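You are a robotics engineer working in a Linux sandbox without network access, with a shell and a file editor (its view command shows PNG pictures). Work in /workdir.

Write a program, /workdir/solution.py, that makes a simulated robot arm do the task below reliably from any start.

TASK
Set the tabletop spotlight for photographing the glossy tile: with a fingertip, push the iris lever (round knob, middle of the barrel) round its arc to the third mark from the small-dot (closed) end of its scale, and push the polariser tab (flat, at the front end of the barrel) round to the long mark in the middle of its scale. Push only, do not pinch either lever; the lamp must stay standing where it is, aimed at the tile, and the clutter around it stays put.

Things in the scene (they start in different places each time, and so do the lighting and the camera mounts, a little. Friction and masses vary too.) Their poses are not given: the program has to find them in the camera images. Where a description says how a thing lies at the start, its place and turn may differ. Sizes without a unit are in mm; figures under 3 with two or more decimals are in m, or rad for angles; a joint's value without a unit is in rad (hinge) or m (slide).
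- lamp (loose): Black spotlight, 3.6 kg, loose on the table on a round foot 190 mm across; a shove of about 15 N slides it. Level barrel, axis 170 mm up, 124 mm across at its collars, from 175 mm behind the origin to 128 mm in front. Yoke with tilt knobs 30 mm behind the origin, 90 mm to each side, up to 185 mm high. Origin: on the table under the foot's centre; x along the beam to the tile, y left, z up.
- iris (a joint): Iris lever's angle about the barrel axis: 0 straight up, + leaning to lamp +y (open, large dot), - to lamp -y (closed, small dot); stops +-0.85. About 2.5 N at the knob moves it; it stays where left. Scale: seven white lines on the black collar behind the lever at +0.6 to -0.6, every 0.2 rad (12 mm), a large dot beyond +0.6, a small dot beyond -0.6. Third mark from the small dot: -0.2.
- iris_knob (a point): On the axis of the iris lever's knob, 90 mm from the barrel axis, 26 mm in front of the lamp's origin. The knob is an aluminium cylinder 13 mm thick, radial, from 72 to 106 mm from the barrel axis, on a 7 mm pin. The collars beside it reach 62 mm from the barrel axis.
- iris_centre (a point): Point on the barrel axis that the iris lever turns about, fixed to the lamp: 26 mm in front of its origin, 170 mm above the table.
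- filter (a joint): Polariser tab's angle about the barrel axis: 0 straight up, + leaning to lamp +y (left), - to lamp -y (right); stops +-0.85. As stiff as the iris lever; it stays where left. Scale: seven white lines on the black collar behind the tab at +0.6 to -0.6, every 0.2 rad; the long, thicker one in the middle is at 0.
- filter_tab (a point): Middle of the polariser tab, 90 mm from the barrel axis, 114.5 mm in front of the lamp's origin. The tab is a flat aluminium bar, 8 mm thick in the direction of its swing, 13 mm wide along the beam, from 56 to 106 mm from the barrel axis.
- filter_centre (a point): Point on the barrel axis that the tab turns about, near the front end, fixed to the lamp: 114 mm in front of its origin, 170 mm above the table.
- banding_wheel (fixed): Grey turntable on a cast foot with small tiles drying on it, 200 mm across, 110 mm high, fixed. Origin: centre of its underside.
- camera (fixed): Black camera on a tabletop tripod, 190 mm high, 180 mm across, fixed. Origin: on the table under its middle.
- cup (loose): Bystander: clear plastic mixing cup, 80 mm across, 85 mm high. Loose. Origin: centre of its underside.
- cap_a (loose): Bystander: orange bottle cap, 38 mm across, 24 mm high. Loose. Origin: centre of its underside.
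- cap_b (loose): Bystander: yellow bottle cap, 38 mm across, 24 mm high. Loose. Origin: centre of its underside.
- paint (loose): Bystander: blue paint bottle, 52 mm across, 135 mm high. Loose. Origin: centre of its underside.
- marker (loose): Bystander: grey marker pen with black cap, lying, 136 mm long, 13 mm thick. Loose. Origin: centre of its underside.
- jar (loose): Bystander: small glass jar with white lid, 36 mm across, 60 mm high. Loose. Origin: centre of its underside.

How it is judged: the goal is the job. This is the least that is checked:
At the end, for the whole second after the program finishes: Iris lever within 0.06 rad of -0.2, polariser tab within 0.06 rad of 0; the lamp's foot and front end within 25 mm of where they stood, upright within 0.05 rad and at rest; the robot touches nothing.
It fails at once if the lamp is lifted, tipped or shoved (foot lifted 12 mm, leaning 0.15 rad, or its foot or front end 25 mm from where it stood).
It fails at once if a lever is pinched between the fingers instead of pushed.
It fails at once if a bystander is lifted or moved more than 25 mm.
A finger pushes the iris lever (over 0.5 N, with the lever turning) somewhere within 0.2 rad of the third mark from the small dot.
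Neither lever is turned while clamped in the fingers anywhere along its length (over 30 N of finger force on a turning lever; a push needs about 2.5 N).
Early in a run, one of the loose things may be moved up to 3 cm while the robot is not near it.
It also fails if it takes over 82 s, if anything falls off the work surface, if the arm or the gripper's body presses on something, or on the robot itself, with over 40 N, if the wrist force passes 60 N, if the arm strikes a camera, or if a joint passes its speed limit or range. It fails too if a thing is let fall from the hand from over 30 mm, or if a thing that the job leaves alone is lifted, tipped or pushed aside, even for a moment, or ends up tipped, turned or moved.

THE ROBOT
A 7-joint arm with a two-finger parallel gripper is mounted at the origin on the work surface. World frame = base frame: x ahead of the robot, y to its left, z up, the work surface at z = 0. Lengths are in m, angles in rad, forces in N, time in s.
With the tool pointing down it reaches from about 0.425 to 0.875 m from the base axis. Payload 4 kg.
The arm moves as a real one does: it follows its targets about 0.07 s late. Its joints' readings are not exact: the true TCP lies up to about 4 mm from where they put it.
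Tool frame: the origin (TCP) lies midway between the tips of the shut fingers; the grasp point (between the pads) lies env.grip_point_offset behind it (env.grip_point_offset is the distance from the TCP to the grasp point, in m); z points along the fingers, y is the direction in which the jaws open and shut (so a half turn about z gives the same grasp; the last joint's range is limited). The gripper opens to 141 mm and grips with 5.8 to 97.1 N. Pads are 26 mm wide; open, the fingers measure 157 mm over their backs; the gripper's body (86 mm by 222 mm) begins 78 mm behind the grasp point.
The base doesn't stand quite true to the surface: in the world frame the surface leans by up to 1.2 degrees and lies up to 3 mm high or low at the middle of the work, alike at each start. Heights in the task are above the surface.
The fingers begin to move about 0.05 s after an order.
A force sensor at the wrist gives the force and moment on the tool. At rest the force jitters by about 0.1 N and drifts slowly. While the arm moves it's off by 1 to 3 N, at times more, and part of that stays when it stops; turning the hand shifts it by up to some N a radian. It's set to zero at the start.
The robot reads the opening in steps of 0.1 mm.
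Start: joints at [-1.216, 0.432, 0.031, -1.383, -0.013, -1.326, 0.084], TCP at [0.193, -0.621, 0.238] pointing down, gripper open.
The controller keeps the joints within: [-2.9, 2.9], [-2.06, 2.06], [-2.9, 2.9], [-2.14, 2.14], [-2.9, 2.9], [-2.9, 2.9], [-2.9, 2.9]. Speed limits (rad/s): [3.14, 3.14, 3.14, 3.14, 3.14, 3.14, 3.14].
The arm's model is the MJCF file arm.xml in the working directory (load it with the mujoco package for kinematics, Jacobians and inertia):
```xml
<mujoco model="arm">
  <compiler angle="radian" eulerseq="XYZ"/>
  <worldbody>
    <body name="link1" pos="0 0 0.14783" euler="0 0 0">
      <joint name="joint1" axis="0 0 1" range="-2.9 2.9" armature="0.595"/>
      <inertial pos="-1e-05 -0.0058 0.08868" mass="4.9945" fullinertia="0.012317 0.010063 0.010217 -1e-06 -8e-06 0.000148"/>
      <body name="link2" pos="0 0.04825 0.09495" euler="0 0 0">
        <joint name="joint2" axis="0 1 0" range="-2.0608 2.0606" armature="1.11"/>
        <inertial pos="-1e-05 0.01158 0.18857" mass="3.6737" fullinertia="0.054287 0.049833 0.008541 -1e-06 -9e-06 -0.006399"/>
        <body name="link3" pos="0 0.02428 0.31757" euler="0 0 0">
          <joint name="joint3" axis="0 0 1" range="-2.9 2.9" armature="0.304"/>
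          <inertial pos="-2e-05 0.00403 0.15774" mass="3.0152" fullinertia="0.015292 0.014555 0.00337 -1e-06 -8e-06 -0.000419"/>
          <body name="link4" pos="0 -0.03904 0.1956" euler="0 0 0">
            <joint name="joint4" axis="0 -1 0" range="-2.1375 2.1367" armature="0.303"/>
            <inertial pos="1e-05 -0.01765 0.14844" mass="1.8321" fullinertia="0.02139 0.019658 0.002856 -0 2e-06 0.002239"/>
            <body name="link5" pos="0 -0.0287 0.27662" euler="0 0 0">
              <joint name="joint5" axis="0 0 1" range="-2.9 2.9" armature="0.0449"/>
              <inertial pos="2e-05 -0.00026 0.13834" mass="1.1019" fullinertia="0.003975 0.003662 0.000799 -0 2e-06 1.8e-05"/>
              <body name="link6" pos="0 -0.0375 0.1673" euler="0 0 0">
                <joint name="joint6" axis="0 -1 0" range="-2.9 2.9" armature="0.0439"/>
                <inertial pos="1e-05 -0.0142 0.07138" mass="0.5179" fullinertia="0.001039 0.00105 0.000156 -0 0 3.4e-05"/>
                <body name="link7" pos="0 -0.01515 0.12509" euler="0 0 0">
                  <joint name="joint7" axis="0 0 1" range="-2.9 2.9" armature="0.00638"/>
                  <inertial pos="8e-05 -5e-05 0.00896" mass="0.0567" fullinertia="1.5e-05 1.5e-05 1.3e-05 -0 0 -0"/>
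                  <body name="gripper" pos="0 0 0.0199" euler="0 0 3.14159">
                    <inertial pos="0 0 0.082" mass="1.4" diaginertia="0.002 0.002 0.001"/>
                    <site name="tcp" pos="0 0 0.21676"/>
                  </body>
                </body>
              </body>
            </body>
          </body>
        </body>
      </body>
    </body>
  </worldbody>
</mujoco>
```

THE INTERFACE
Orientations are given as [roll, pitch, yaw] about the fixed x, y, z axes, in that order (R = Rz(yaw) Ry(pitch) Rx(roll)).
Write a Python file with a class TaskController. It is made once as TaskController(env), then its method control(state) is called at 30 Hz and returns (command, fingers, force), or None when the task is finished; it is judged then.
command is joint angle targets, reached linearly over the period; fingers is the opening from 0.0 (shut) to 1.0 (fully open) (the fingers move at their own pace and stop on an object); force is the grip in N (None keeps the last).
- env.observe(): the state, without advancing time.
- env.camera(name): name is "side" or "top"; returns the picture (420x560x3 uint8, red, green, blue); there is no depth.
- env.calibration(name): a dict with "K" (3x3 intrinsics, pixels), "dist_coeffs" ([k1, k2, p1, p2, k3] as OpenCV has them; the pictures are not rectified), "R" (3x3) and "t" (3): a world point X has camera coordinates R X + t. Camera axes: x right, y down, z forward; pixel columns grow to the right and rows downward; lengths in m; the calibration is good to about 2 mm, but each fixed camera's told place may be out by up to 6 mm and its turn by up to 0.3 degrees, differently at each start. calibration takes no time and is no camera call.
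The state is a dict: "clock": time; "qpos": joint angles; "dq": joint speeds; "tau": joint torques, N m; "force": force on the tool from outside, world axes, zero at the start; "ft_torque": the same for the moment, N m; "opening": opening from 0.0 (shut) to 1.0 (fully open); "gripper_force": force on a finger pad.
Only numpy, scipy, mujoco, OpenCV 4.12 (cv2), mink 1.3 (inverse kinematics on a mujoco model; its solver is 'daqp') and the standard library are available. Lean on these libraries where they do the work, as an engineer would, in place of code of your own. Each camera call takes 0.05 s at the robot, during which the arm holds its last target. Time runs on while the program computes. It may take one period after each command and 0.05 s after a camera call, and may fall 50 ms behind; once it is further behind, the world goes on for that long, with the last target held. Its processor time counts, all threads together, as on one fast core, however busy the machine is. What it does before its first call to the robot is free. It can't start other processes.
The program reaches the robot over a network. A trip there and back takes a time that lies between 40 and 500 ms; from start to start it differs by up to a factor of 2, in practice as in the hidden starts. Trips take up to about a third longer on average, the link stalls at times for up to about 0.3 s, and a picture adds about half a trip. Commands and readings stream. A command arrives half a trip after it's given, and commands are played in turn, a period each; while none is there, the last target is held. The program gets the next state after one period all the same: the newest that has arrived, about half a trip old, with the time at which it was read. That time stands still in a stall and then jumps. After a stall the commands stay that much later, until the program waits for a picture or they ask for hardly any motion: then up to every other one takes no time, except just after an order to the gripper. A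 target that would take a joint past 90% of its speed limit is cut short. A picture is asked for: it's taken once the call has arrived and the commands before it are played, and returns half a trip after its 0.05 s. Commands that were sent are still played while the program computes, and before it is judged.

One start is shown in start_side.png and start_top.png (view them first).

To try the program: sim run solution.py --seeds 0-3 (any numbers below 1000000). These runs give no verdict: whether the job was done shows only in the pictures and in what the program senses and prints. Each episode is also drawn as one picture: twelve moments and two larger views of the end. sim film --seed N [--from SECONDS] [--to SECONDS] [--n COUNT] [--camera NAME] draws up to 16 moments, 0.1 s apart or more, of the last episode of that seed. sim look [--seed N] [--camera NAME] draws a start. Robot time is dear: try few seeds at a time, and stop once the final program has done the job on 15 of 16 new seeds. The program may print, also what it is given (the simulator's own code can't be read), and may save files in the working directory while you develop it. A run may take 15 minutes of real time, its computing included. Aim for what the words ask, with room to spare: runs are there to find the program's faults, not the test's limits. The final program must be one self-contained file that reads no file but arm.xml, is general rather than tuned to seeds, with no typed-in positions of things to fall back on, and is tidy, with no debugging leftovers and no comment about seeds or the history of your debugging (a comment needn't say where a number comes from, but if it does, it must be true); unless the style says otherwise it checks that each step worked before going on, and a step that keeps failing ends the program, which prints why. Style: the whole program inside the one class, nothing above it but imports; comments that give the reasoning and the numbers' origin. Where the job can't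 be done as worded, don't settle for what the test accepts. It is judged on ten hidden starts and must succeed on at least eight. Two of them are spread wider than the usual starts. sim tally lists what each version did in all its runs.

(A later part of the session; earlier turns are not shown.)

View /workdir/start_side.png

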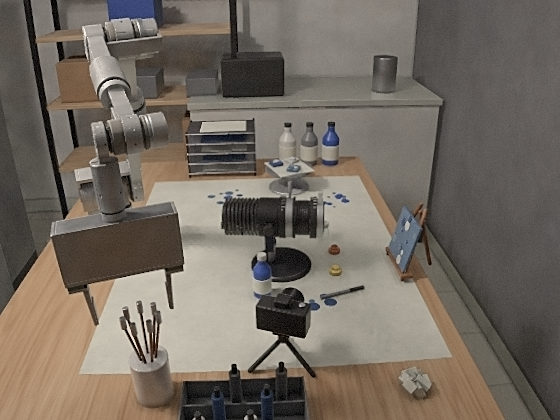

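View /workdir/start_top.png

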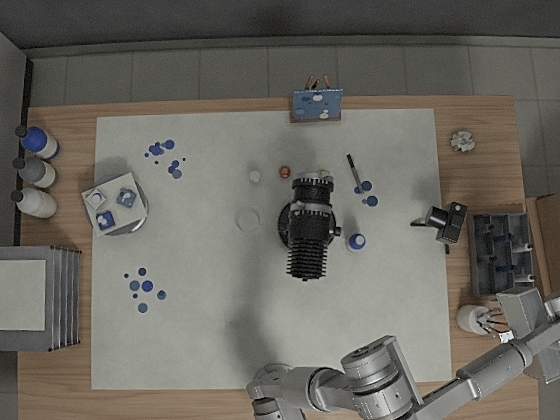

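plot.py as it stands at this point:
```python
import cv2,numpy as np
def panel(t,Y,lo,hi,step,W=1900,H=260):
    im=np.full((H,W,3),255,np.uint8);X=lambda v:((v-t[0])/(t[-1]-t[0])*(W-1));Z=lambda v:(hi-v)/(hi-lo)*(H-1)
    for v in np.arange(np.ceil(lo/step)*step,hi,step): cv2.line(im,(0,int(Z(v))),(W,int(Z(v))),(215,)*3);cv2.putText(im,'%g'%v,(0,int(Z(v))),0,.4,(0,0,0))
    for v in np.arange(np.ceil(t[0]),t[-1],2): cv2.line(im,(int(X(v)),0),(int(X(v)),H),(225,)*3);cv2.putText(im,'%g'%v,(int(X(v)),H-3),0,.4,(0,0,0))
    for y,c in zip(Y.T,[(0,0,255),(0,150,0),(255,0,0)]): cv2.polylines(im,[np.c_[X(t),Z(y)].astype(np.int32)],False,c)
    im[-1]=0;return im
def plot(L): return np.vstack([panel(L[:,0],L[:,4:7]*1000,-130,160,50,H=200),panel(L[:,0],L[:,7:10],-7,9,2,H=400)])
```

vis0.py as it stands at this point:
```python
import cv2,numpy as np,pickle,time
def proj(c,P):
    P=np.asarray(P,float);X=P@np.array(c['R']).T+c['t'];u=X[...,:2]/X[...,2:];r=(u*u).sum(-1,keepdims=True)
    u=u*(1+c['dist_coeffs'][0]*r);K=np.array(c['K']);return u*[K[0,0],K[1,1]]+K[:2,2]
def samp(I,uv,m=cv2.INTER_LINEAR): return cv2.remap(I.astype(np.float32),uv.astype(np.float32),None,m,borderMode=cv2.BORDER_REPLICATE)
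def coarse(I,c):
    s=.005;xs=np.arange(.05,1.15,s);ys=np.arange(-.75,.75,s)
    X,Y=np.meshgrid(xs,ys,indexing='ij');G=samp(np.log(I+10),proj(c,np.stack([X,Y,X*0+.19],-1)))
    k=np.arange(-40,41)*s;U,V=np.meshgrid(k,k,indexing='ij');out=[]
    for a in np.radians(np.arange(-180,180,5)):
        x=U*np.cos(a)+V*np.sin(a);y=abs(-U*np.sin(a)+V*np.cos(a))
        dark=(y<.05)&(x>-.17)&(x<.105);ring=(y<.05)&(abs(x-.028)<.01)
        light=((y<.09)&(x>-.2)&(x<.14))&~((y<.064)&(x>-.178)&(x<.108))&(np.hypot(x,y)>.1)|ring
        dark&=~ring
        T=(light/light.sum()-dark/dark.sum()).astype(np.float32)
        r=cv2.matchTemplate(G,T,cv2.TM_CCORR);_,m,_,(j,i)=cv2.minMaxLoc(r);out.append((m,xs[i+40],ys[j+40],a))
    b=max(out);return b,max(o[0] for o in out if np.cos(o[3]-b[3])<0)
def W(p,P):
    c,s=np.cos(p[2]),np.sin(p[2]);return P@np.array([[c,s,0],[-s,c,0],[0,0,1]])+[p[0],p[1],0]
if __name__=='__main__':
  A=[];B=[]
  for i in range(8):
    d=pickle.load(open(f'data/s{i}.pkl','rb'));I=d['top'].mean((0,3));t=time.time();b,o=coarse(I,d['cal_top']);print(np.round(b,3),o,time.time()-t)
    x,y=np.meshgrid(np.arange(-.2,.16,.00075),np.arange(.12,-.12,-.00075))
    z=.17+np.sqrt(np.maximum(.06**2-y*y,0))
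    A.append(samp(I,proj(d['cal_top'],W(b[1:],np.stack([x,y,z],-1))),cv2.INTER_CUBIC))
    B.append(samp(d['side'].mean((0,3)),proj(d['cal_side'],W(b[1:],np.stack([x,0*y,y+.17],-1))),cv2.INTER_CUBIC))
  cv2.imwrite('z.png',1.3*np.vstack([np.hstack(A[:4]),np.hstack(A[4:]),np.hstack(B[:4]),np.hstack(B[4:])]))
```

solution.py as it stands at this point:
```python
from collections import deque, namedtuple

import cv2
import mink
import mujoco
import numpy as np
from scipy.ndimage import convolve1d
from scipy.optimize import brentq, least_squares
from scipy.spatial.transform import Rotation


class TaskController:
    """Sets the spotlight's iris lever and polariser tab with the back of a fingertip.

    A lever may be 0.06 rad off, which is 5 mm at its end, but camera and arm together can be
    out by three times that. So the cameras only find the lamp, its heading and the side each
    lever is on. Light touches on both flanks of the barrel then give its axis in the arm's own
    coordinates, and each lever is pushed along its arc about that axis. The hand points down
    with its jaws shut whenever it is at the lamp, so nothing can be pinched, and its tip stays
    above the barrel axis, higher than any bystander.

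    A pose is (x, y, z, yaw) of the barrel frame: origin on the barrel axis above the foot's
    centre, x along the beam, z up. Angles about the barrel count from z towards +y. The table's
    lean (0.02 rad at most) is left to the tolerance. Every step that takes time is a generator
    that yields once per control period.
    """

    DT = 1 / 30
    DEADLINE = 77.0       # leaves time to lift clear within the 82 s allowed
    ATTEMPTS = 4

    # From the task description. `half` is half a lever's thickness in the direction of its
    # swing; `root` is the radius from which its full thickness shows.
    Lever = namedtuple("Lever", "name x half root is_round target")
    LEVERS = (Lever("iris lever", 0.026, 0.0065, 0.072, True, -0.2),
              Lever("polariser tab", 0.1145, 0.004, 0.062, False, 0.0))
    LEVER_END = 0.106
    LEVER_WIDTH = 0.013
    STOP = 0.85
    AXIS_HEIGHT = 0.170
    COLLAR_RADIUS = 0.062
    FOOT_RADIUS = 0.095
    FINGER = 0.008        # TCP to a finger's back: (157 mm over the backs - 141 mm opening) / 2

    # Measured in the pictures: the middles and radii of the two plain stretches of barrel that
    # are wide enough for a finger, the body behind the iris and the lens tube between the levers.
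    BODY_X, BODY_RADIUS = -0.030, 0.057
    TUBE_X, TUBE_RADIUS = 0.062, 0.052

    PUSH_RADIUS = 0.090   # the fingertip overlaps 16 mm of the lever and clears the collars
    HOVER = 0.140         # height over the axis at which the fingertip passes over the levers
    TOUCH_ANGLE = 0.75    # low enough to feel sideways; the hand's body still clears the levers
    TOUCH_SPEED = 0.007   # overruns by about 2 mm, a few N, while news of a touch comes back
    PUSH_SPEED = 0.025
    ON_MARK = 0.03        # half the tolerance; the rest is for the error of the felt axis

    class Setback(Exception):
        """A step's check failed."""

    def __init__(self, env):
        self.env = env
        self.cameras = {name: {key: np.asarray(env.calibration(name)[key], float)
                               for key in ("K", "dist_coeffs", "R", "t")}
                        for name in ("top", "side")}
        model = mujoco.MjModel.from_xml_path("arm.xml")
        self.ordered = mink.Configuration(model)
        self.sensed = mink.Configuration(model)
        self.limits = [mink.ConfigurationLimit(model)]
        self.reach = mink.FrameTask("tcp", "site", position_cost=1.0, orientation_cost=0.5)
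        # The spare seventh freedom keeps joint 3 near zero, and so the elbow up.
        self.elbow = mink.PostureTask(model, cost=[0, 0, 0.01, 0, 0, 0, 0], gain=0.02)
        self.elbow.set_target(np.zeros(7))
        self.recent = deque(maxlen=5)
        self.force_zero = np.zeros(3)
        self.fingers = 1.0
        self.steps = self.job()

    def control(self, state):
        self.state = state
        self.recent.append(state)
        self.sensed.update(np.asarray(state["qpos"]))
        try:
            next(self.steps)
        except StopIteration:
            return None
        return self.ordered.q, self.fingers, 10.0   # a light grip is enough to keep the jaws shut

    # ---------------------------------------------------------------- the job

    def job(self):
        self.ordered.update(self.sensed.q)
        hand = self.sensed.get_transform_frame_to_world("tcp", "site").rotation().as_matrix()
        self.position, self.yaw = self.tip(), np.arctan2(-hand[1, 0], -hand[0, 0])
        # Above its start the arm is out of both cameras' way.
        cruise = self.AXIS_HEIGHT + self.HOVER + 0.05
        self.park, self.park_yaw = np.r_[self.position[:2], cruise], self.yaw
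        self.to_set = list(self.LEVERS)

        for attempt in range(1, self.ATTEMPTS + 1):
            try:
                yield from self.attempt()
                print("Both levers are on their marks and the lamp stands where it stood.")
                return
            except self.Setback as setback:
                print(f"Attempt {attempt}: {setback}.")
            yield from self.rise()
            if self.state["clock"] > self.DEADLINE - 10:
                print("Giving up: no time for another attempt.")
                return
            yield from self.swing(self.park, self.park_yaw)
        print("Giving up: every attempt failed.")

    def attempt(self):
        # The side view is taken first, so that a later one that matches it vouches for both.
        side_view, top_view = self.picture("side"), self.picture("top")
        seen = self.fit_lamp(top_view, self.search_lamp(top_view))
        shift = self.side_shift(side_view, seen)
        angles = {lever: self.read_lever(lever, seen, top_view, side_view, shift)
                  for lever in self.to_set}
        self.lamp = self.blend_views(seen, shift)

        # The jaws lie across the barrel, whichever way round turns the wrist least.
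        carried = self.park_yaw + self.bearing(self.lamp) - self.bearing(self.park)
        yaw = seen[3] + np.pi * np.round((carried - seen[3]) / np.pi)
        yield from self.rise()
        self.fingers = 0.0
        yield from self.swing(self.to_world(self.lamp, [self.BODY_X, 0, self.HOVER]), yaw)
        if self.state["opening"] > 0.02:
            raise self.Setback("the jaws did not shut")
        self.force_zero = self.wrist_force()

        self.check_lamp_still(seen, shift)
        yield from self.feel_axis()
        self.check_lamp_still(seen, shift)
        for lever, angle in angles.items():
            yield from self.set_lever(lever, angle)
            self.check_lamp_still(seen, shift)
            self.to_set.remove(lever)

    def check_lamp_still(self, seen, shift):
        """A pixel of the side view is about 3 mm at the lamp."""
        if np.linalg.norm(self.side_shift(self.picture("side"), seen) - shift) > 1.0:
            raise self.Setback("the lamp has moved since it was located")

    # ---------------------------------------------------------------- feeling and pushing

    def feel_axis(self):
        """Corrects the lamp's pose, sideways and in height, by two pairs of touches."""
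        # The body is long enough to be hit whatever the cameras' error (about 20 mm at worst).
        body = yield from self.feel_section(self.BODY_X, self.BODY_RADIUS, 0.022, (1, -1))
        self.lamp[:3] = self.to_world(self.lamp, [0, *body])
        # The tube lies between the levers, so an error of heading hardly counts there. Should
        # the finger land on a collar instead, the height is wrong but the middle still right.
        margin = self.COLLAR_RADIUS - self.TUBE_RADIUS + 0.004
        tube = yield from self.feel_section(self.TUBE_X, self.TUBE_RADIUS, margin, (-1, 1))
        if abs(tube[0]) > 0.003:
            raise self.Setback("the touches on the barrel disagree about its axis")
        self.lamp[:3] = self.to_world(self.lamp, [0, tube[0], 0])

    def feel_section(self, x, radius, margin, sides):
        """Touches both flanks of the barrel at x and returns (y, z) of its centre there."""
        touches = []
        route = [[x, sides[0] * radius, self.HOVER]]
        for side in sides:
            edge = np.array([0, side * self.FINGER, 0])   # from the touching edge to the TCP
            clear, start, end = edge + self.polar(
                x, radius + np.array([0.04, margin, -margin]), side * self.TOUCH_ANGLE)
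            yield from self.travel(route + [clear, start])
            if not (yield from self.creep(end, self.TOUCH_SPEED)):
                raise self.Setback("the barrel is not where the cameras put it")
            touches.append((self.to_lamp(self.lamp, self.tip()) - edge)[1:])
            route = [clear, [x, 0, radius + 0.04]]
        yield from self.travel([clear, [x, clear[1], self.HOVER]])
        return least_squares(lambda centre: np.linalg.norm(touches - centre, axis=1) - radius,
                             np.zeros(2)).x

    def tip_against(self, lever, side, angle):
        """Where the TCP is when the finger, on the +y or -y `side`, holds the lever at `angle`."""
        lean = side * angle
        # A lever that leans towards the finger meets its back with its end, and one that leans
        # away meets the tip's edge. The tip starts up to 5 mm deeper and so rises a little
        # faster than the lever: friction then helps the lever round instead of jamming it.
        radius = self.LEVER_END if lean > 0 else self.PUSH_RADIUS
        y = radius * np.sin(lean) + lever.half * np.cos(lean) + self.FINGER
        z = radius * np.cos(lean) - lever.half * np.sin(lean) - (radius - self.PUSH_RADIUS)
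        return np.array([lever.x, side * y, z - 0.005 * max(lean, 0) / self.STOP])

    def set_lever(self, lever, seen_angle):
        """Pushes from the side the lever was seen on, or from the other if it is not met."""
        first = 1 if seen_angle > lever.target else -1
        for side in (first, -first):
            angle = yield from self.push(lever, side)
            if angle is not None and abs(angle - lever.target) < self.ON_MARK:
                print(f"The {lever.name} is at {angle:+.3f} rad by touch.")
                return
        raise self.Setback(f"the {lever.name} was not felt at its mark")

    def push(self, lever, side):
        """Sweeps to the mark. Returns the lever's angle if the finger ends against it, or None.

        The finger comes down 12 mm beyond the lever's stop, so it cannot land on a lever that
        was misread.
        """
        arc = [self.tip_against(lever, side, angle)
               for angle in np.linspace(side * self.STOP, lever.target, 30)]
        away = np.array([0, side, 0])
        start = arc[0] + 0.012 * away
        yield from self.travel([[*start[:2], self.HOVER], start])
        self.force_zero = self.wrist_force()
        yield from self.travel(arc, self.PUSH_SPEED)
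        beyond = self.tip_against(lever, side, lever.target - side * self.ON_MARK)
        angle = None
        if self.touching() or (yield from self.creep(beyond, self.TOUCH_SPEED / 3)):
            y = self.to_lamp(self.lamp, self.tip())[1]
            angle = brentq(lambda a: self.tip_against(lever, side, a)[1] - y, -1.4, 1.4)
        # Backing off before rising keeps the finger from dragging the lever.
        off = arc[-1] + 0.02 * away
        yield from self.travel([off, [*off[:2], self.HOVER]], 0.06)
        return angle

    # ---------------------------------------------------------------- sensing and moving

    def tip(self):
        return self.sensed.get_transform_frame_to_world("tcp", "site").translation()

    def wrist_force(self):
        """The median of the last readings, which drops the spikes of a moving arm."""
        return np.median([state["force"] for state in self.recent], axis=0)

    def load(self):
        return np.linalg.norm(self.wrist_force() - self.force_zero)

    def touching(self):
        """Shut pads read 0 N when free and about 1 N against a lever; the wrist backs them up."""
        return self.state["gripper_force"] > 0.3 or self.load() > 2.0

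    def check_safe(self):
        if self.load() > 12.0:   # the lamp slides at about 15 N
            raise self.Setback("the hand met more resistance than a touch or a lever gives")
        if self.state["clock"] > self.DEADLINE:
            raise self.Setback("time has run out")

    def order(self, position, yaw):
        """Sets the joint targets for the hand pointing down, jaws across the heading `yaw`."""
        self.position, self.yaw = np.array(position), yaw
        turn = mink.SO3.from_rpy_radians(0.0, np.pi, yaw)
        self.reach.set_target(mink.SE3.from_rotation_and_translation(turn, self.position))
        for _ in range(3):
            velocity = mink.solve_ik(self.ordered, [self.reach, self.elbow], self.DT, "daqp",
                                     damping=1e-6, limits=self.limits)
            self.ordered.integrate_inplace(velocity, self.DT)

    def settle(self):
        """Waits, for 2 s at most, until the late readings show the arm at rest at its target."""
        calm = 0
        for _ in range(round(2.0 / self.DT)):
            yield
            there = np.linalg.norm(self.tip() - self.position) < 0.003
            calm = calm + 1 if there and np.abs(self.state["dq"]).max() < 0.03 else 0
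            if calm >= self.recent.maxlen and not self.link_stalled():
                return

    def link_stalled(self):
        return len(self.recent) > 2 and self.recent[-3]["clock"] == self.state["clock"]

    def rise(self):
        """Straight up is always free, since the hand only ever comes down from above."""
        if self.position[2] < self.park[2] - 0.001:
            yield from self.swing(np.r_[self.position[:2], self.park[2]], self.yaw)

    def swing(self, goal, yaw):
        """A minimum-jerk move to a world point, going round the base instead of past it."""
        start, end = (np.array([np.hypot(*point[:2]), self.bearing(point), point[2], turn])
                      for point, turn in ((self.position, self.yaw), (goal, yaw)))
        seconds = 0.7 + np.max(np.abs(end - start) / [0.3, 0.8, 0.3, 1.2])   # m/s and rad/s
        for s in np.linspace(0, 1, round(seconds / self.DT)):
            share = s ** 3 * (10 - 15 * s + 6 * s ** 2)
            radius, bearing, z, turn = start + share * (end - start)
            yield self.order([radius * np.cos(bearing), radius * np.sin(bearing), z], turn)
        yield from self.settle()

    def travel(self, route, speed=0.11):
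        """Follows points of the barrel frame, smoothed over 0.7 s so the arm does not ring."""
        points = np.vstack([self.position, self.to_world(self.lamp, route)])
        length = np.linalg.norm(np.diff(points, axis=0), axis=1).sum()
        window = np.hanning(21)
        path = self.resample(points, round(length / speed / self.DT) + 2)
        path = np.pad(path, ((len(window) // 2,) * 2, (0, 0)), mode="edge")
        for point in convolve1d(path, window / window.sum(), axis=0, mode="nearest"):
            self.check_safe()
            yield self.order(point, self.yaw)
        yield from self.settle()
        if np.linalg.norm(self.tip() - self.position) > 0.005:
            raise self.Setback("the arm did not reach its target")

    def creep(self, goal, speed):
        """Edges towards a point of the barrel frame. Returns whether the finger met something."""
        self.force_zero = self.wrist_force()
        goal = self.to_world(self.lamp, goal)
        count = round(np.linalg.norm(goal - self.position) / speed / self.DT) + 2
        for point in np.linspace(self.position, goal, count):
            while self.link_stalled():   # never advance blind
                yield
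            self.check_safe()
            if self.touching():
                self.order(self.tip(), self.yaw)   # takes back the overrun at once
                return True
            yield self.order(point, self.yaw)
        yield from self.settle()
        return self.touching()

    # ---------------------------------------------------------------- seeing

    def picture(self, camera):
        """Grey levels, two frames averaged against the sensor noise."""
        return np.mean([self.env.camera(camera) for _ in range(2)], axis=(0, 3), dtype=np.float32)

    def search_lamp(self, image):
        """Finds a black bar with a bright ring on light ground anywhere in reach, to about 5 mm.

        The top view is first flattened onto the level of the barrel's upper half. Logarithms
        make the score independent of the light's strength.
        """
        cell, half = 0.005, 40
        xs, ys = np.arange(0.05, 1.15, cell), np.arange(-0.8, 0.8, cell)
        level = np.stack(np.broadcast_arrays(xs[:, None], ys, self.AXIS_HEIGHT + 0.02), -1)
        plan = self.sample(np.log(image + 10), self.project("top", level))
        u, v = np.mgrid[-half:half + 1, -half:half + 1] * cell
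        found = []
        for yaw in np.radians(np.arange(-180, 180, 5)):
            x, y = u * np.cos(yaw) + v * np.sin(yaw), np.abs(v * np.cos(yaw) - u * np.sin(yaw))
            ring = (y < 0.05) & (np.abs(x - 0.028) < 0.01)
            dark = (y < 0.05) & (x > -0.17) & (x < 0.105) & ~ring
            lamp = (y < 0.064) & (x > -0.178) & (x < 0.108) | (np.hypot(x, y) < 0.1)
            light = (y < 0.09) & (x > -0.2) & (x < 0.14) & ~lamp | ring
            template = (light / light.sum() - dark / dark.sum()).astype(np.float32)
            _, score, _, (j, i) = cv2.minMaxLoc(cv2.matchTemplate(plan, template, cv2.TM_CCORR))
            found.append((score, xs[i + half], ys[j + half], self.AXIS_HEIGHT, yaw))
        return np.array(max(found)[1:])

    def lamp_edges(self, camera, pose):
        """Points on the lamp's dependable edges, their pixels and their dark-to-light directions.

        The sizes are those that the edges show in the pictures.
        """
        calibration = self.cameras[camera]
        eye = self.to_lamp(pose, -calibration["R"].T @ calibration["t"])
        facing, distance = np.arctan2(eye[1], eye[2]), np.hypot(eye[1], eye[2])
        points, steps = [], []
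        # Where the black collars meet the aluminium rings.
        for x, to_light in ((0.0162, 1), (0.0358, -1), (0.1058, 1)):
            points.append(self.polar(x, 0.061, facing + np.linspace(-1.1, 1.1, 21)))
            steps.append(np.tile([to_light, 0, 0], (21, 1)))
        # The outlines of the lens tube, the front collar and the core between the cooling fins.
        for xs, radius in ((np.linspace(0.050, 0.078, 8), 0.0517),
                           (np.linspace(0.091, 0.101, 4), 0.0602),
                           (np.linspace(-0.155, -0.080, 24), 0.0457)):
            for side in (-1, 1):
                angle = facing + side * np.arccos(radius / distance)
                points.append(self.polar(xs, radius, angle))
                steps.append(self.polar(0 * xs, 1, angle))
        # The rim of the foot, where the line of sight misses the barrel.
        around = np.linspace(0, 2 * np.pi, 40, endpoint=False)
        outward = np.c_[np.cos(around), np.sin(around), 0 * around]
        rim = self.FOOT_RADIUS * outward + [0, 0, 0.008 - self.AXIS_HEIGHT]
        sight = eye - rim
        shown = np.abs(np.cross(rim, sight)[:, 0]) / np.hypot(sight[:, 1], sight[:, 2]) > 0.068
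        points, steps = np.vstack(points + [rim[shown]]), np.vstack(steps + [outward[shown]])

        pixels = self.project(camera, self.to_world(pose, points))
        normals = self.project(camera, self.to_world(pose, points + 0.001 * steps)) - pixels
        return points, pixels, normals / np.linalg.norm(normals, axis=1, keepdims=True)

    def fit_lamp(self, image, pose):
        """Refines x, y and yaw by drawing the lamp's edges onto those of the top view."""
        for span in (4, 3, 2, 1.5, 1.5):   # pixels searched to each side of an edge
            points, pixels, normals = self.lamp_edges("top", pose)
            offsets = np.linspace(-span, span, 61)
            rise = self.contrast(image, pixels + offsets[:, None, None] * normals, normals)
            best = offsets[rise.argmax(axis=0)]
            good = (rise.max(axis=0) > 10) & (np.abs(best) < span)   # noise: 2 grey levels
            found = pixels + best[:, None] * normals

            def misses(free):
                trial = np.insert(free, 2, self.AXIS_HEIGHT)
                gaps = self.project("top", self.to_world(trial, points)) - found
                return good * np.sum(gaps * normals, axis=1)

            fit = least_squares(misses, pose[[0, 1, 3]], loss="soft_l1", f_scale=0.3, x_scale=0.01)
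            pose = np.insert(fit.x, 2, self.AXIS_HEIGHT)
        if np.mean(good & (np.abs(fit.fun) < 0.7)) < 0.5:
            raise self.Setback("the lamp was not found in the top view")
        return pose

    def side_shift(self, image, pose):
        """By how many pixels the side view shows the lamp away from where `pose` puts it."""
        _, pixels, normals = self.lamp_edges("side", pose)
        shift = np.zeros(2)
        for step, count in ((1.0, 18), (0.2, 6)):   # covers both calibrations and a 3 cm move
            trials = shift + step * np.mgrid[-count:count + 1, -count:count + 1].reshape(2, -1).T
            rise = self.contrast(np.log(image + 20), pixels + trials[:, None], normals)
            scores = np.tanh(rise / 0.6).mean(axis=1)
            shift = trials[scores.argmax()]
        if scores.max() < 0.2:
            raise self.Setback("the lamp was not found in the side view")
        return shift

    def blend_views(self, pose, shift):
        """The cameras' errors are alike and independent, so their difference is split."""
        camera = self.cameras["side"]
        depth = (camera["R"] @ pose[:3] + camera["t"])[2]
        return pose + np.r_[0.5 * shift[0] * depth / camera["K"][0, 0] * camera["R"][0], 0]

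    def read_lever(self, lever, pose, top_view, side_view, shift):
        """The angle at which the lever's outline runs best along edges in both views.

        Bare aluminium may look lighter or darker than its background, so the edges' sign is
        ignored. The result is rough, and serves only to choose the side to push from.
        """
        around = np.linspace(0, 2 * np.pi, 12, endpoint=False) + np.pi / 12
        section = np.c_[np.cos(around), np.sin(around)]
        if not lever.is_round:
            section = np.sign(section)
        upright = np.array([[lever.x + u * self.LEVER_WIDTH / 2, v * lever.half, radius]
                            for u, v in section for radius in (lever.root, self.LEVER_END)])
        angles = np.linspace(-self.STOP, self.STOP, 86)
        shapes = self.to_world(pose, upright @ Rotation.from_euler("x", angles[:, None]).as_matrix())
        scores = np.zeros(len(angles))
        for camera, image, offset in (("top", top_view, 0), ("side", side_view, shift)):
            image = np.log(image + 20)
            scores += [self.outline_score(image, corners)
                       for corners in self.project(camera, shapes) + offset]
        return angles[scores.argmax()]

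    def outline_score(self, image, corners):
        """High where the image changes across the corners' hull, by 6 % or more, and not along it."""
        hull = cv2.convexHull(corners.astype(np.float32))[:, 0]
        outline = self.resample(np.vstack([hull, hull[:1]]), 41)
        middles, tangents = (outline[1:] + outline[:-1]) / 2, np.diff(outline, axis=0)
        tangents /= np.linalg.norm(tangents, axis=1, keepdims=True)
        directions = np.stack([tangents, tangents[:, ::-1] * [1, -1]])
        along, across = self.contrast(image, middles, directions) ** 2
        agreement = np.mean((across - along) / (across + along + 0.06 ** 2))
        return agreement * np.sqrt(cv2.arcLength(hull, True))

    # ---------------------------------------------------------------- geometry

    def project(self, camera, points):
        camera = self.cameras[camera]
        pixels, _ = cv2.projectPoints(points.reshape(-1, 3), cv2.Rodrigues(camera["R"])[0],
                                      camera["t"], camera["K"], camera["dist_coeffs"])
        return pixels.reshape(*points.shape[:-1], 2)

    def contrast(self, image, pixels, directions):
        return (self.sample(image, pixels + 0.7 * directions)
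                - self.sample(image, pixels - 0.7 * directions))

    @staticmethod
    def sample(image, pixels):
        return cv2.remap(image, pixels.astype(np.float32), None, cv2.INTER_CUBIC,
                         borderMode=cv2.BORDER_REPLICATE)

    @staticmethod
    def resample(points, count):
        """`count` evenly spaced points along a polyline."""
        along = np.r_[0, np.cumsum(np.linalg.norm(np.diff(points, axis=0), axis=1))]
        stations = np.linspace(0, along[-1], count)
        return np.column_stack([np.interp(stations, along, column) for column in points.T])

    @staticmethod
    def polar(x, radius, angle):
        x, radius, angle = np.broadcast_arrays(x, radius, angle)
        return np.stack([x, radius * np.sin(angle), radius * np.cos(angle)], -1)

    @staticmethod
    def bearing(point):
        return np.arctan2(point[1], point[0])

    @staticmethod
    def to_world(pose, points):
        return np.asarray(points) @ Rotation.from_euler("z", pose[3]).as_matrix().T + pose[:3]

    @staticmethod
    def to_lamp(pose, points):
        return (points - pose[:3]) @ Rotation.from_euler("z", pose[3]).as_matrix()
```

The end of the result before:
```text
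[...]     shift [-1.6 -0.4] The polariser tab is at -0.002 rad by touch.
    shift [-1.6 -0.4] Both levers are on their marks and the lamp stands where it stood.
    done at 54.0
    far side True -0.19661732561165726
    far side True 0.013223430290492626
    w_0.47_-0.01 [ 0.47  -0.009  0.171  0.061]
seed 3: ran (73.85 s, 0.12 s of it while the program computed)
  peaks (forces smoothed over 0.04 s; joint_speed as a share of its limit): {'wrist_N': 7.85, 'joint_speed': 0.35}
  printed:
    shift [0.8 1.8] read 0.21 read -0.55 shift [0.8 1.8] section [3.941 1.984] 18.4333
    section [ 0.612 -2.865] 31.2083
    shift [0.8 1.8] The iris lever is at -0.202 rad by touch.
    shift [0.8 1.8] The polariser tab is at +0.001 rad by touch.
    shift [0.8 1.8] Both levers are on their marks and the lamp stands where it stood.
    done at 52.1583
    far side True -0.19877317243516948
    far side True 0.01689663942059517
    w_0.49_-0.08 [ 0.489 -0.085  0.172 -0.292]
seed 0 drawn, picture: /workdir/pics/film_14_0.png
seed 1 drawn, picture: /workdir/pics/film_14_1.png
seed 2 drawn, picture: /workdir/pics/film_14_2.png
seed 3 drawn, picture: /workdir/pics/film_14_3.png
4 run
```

```bash
cd /workdir; cat > ev.py <<'E'
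import sys,pickle,glob,os,cv2,numpy as np
from solution import TaskController as T
from scipy.spatial.transform import Rotation
from plot import panel
np.set_printoptions(precision=3,suppress=True,linewidth=170)
class Env:
    def __init__(s,c):s.c=c
    def calibration(s,n):return s.c[n]
tiles=[];P=[];E=[]
for f in sorted(glob.glob('data/w_*.pkl')):
    d=pickle.load(open(f,'rb'));t=T(Env(d['cams']));I=d['end']['top'].mean(2);S=d['end']['side'].mean(2)
    I0=d['im'][1][1];p0=t.fit_lamp(I0,t.search_lamp(I0));p=t.fit_lamp(I,t.search_lamp(I));sh=t.side_shift(S,p);out=[];col=[]
    for lv,mx in zip(t.LEVERS,(.0095,.100)):
        o=np.linspace(-.08,.08,81);m=np.arange(-3,4)*.2
        sc=t.sample(I,t.project('top',t.to_world(p,t.polar(mx+np.array([-.002,0,.001])[:,None],.062,o[:,None,None]+m).reshape(81,-1,3)))).mean(1);mo=o[sc.argmax()]
        ar=np.linspace(0,2*np.pi,12,endpoint=False)+np.pi/12;sec=np.c_[np.cos(ar),np.sin(ar)];sec=sec if lv.is_round else np.sign(sec)
        up=np.array([[lv.x+u*.0065,v*lv.half,r] for u,v in sec for r in(lv.root,.106)]);an=lv.target+np.linspace(-.15,.15,61)
        shp=t.to_world(p,up@Rotation.from_euler('x',an[:,None]).as_matrix())
        a=np.array([t.outline_score(np.log(I+20),c) for c in t.project('top',shp)]);a=np.convolve(a,np.hanning(9),'same')
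        out+=[mo,an[a.argmax()]-lv.target]
        A,X=np.meshgrid(lv.target+np.linspace(.4,-.4,400),lv.x+np.linspace(.018,-.028,216))
        pts=np.stack([X,.106*np.sin(A),0*X+.106*np.cos(lv.target)],-1)
        im=(t.sample(d['end']['top'],t.project('top',t.to_world(p,pts)))[...,::-1]*1.35).clip(0,255).astype(np.uint8).copy()
        for k in(170,230):im[::6,k]=(0,0,255)
        im[:12,200]=(0,255,0);im[84,:12]=(0,255,0);col.insert(0,im)
    print(f,'moved mm',(p-p0)*1000,'scale/iris/scale/tab',np.array(out));E.append(out);tiles.append(np.pad(np.vstack(col),((0,6),(0,6),(0,0))))
    L=d['log'];R=Rotation.from_euler('z',p[3]).as_matrix()
    P+=[panel(L[:,0],t.to_lamp(d['pose'],L[:,4:7])*1000,-130,160,50,H=160),panel(L[:,0],np.c_[L[:,10]*2,(L[:,7:10]@R)[:,1:]],-5,9,2,H=220)]
print(np.mean(E,0),np.std(E,0))
while len(tiles)%4:tiles.append(tiles[0]*0)
cv2.imwrite('top.png',np.vstack([np.hstack(tiles[i:i+4]) for i in range(0,len(tiles),4)]));cv2.imwrite('z.png',np.vstack(P[:6]))
E
python ev.py
```

View /workdir/top.png

View /workdir/z.png

```text
data/w_0.43_0.21.pkl moved mm [-0.081  0.129  0.     1.234] scale/iris/scale/tab [-0.004 -0.01  -0.01  -0.015]
data/w_0.47_-0.01.pkl moved mm [-0.005  0.027  0.     0.918] scale/iris/scale/tab [0.024 0.01  0.022 0.12 ]
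data/w_0.49_-0.08.pkl moved mm [ 0.21  -0.016  0.     0.685] scale/iris/scale/tab [0.036 0.025 0.036 0.02 ]
data/w_0.61_-0.07.pkl moved mm [ 0.007 -0.058  0.    -0.103] scale/iris/scale/tab [0.018 0.005 0.018 0.01 ]
[0.019 0.008 0.017 0.034] [0.015 0.013 0.017 0.051]
```

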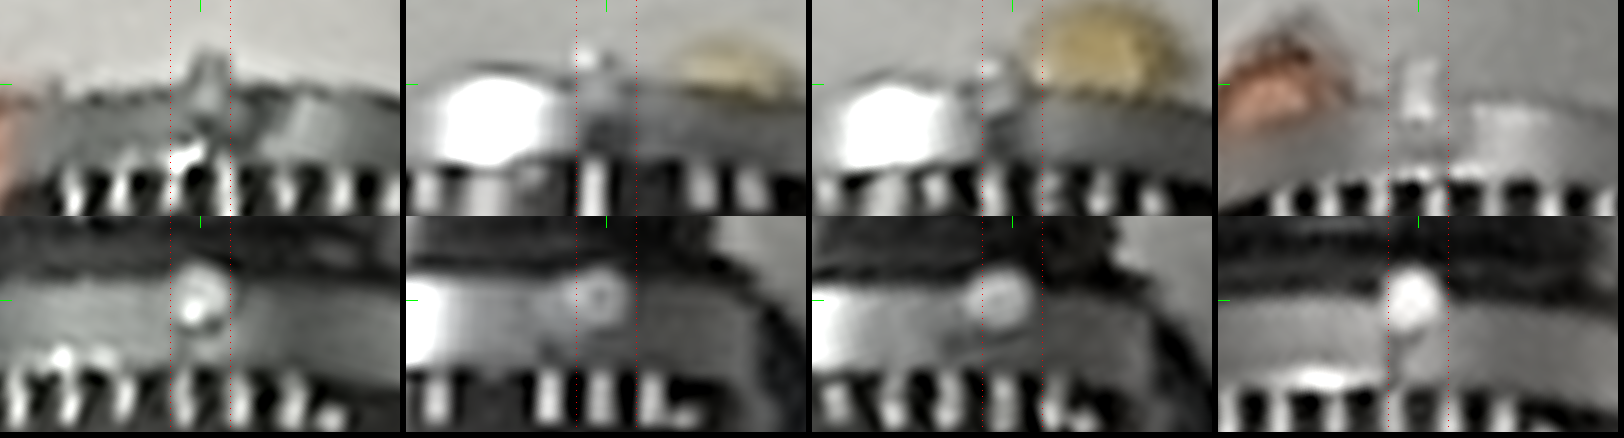

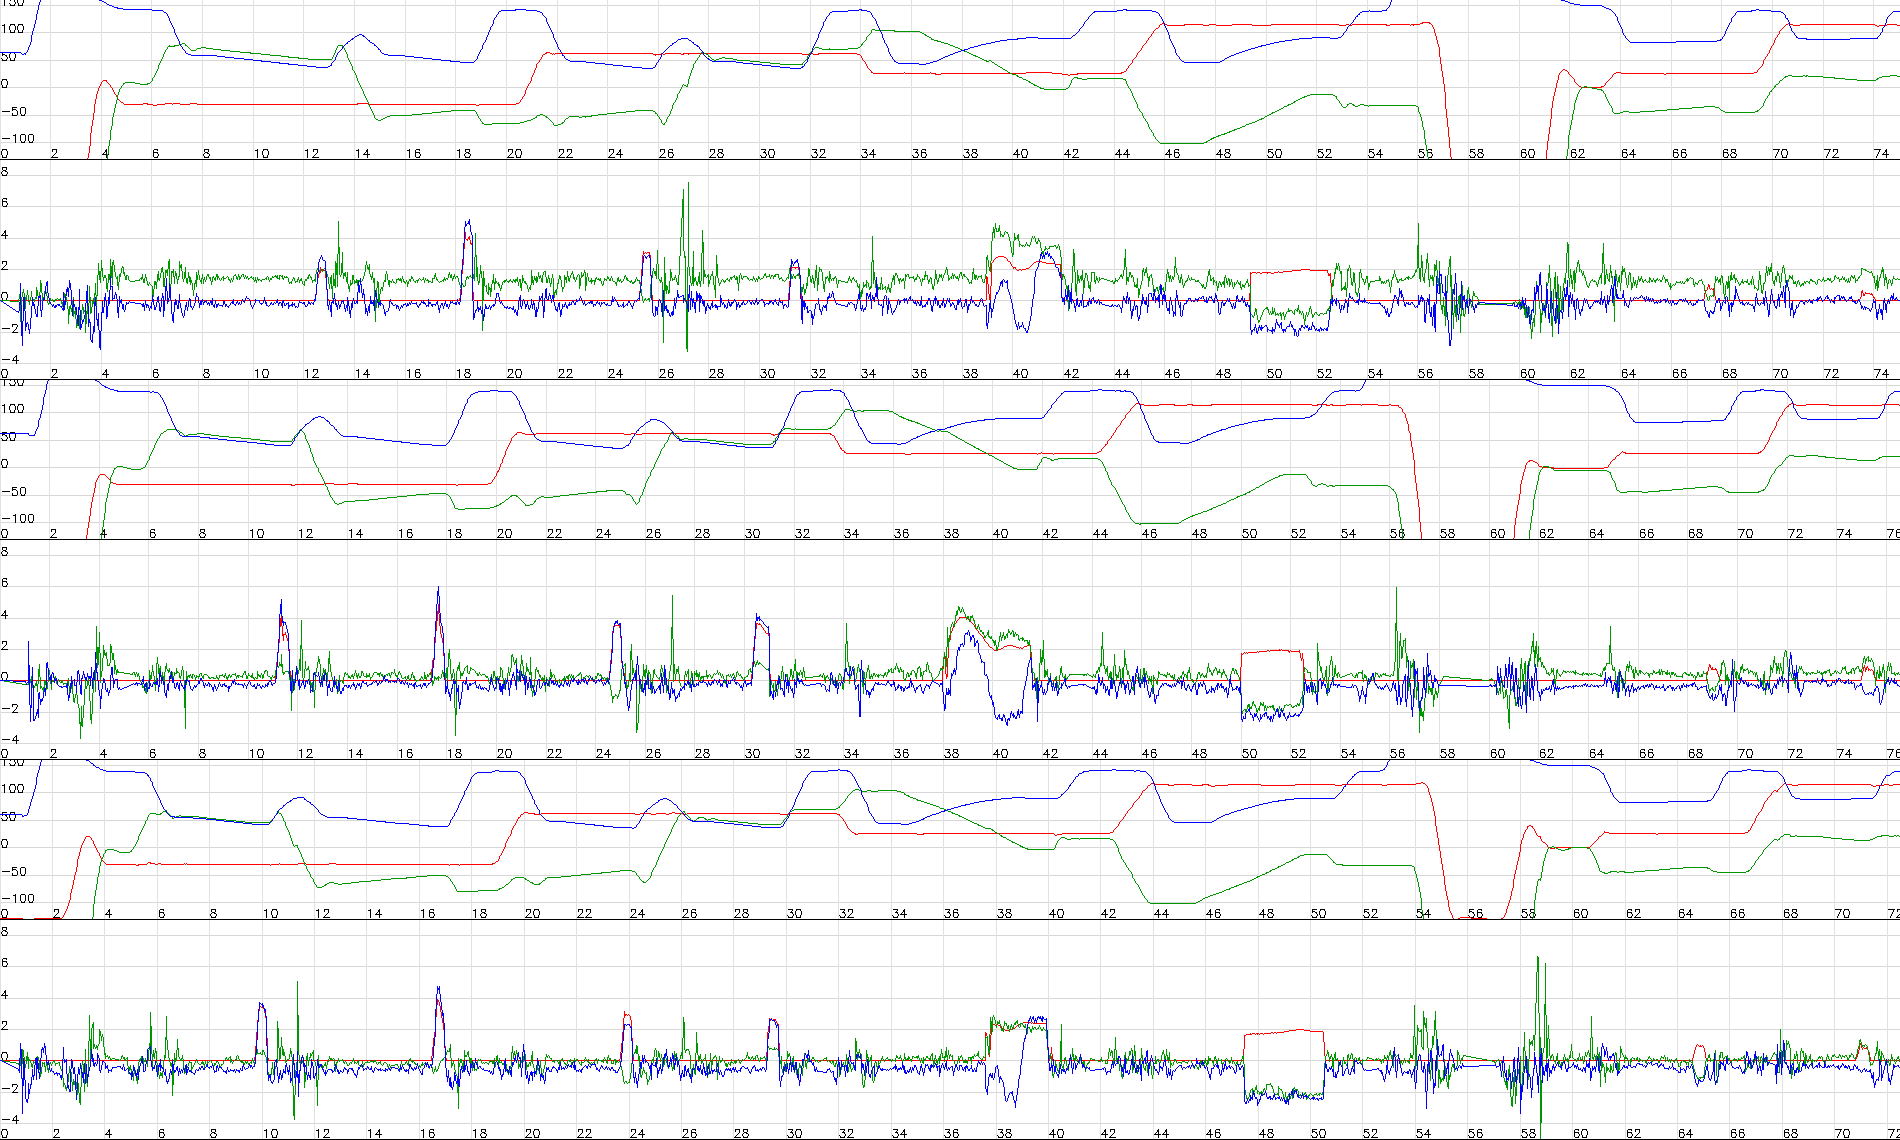

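```bash
cd /workdir; python - <<'E'
s=open('solution.py').read()
a=s.index("        # A lever that leans towards the finger meets");b=s.index("    def set_lever")
s=s[:a]+'''        # The tip starts up to 9 mm deeper and so rises a little faster than the lever's end:
        # friction then helps the lever round instead of jamming it.
        overlap = self.OVERLAP + 0.009 * max(lean, 0) / self.STOP
        z = self.LEVER_END * np.cos(lean) - lever.half * np.sin(lean) - overlap
        # A lever that leans towards the finger meets its back with its end, and one that leans
        # away meets the tip's edge.
        by_end = self.LEVER_END * np.sin(lean) + lever.half * np.cos(lean) + self.TAPER * overlap
        by_edge = z * np.tan(lean) + lever.half / np.cos(lean)
        return np.array([lever.x, side * (max(by_end, by_edge) + self.FINGER), z])

'''+s[b:]
s=s.replace("""angle = brentq(lambda a: self.tip_against(lever, side, a)[1] - y, -1.4, 1.4)""","""angle = brentq(lambda a: self.tip_against(lever, side, a)[1] - y,
                           lever.target - 0.4, lever.target + 0.4)""")
s=s.replace("    PUSH_RADIUS = 0.090   # the fingertip overlaps 16 mm of the lever and clears the collars","    OVERLAP = 0.016       # of fingertip and lever; the tip then clears the collars by 25 mm")
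s=s.replace("141 mm opening) / 2\n","141 mm opening) / 2\n\n    TAPER = 0.05          # slope of a finger's back, measured by touching the tab from both sides\n")
s=s.replace("""    # Measured in the pictures: the middles and radii of the two plain stretches of barrel that
    # are wide enough for a finger, the body behind the iris and the lens tube between the levers.""","""    # The middles and radii of two plain stretches of barrel, the body behind the iris and the
    # lens tube between the levers, measured in the pictures and by touch.""").replace("0.062, 0.052","0.062, 0.050")
open('solution.py','w').write(s)
E
for i in $(seq 100 139); do sim look --seed $i --camera top >/dev/null; done
cat > marg.py <<'E'
import pickle,glob,cv2,numpy as np
src=open('solution.py').read().replace("        if np.mean(good &","        print('inl %.2f'%np.mean(good & (np.abs(fit.fun) < 0.7)),end=' ')\n        if np.mean(good &").replace("        if scores.max() <","        print('side %.2f'%scores.max(),end=' ')\n        if scores.max() <")
exec(src);np.set_printoptions(precision=2,suppress=True)
class Env:
    def __init__(s,c):s.c=c
    def calibration(s,n):return s.c[n]
for i in range(8):
    d=pickle.load(open(f'data/s{i}.pkl','rb'));t=TaskController(Env(dict(top=d['cal_top'],side=d['cal_side'])));I,S=(d[c][:2].mean((0,3),dtype=np.float32) for c in('top','side'))
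    p=t.fit_lamp(I,t.search_lamp(I));print(p,t.side_shift(S,p))
T=[]
for i in range(100,140):
    C=cv2.imread(f'pics/look_{i}.png');I=C.mean(2,dtype=np.float32);p=t.search_lamp(I)
    try:p=t.fit_lamp(I,p)
    except Exception as e:print(e)
    print(i,p,'r %.2f rel %.2f'%(np.hypot(*p[:2]),p[3]-t.bearing(p)))
    for u in t.lamp_edges('top',p)[1]:C[round(u[1]),round(u[0])]=(0,0,255)
    T.append(C[110:340,130:430])
cv2.imwrite('z.png',cv2.resize(np.vstack([np.hstack(T[i:i+8]) for i in range(0,40,8)]),None,fx=.8,fy=.8,interpolation=cv2.INTER_AREA))
E
python marg.py
mkdir -p old; mv data/w_* old/
cat solution.py wrap.py > fault.py; cat >> fault.py <<'E'
B2=TaskController
class TaskController(B2):
    def picture(s,c):
        I=B2.picture(s,c)
        return np.roll(I,8,axis=1) if len(s.im)<=2 else I
    def read_lever(s,lv,*a):
        r=B2.read_lever(s,lv,*a);return r if lv.is_round else -r
E
sim run fault.py --seeds 6
```

View /workdir/z.png

```text
inl 0.80 side 0.44 [ 0.61 -0.07  0.17 -0.87] [-1.4  1.2]
inl 0.75 side 0.47 [0.42 0.22 0.17 0.3 ] [2.4 5. ]
inl 0.73 side 0.62 [ 0.47 -0.01  0.17  0.06] [-1.4 -0.4]
inl 0.80 side 0.49 [ 0.49 -0.09  0.17 -0.29] [0.8 1.8]
inl 0.68 side 0.40 [ 0.54  0.    0.17 -0.38] [0.8 0.8]
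inl 0.75 side 0.52 [ 0.53  0.08  0.17 -0.2 ] [-0.2  0.2]
inl 0.77 side 0.53 [ 0.5  -0.04  0.17 -0.11] [ 1.4 -0.2]
inl 0.73 side 0.45 [ 0.51  0.1   0.17 -0.25] [-1.4  0.8]
seed 6: ran (79.49 s, 0.18 s of it while the program computed)
  peaks (forces smoothed over 0.04 s; joint_speed as a share of its limit): {'wrist_N': 5.45, 'joint_speed': 0.35}
  printed:
    shift [ 8.8 -4.2] read 0.71 read -0.33 shift [ 0.8 -4.2] Attempt 1: the lamp has moved since it was located.
    shift [1.4 0. ] read 0.69 read -0.39 shift [1.4 0. ] section [3.411 1.24 ] 27.325
    section [ 0.301 -0.491] 40.2667
    shift [1.4 0. ] The iris lever is at -0.200 rad by touch.
    shift [1.4 0. ] The polariser tab is at +0.001 rad by touch.
    shift [ 1.4 -0.2] Both levers are on their marks and the lamp stands where it stood.
    done at 73.2333
    w_0.50_-0.04 [ 0.501 -0.038  0.171 -0.113]
seed 6 drawn, picture: /workdir/pics/film_15_6.png
1 run
[ WARN:0@2.260] global loadsave.cpp:275 findDecoder imread_('pics/look_100.png'): can't open/read file: check file path/integrity
Traceback (most recent call last):
  File "/workdir/marg.py", line 12, in <module>
    C=cv2.imread(f'pics/look_{i}.png');I=C.mean(2,dtype=np.float32);p=t.search_lamp(I)
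                                         ^^^^^^
AttributeError: 'NoneType' object has no attribute 'mean'
```

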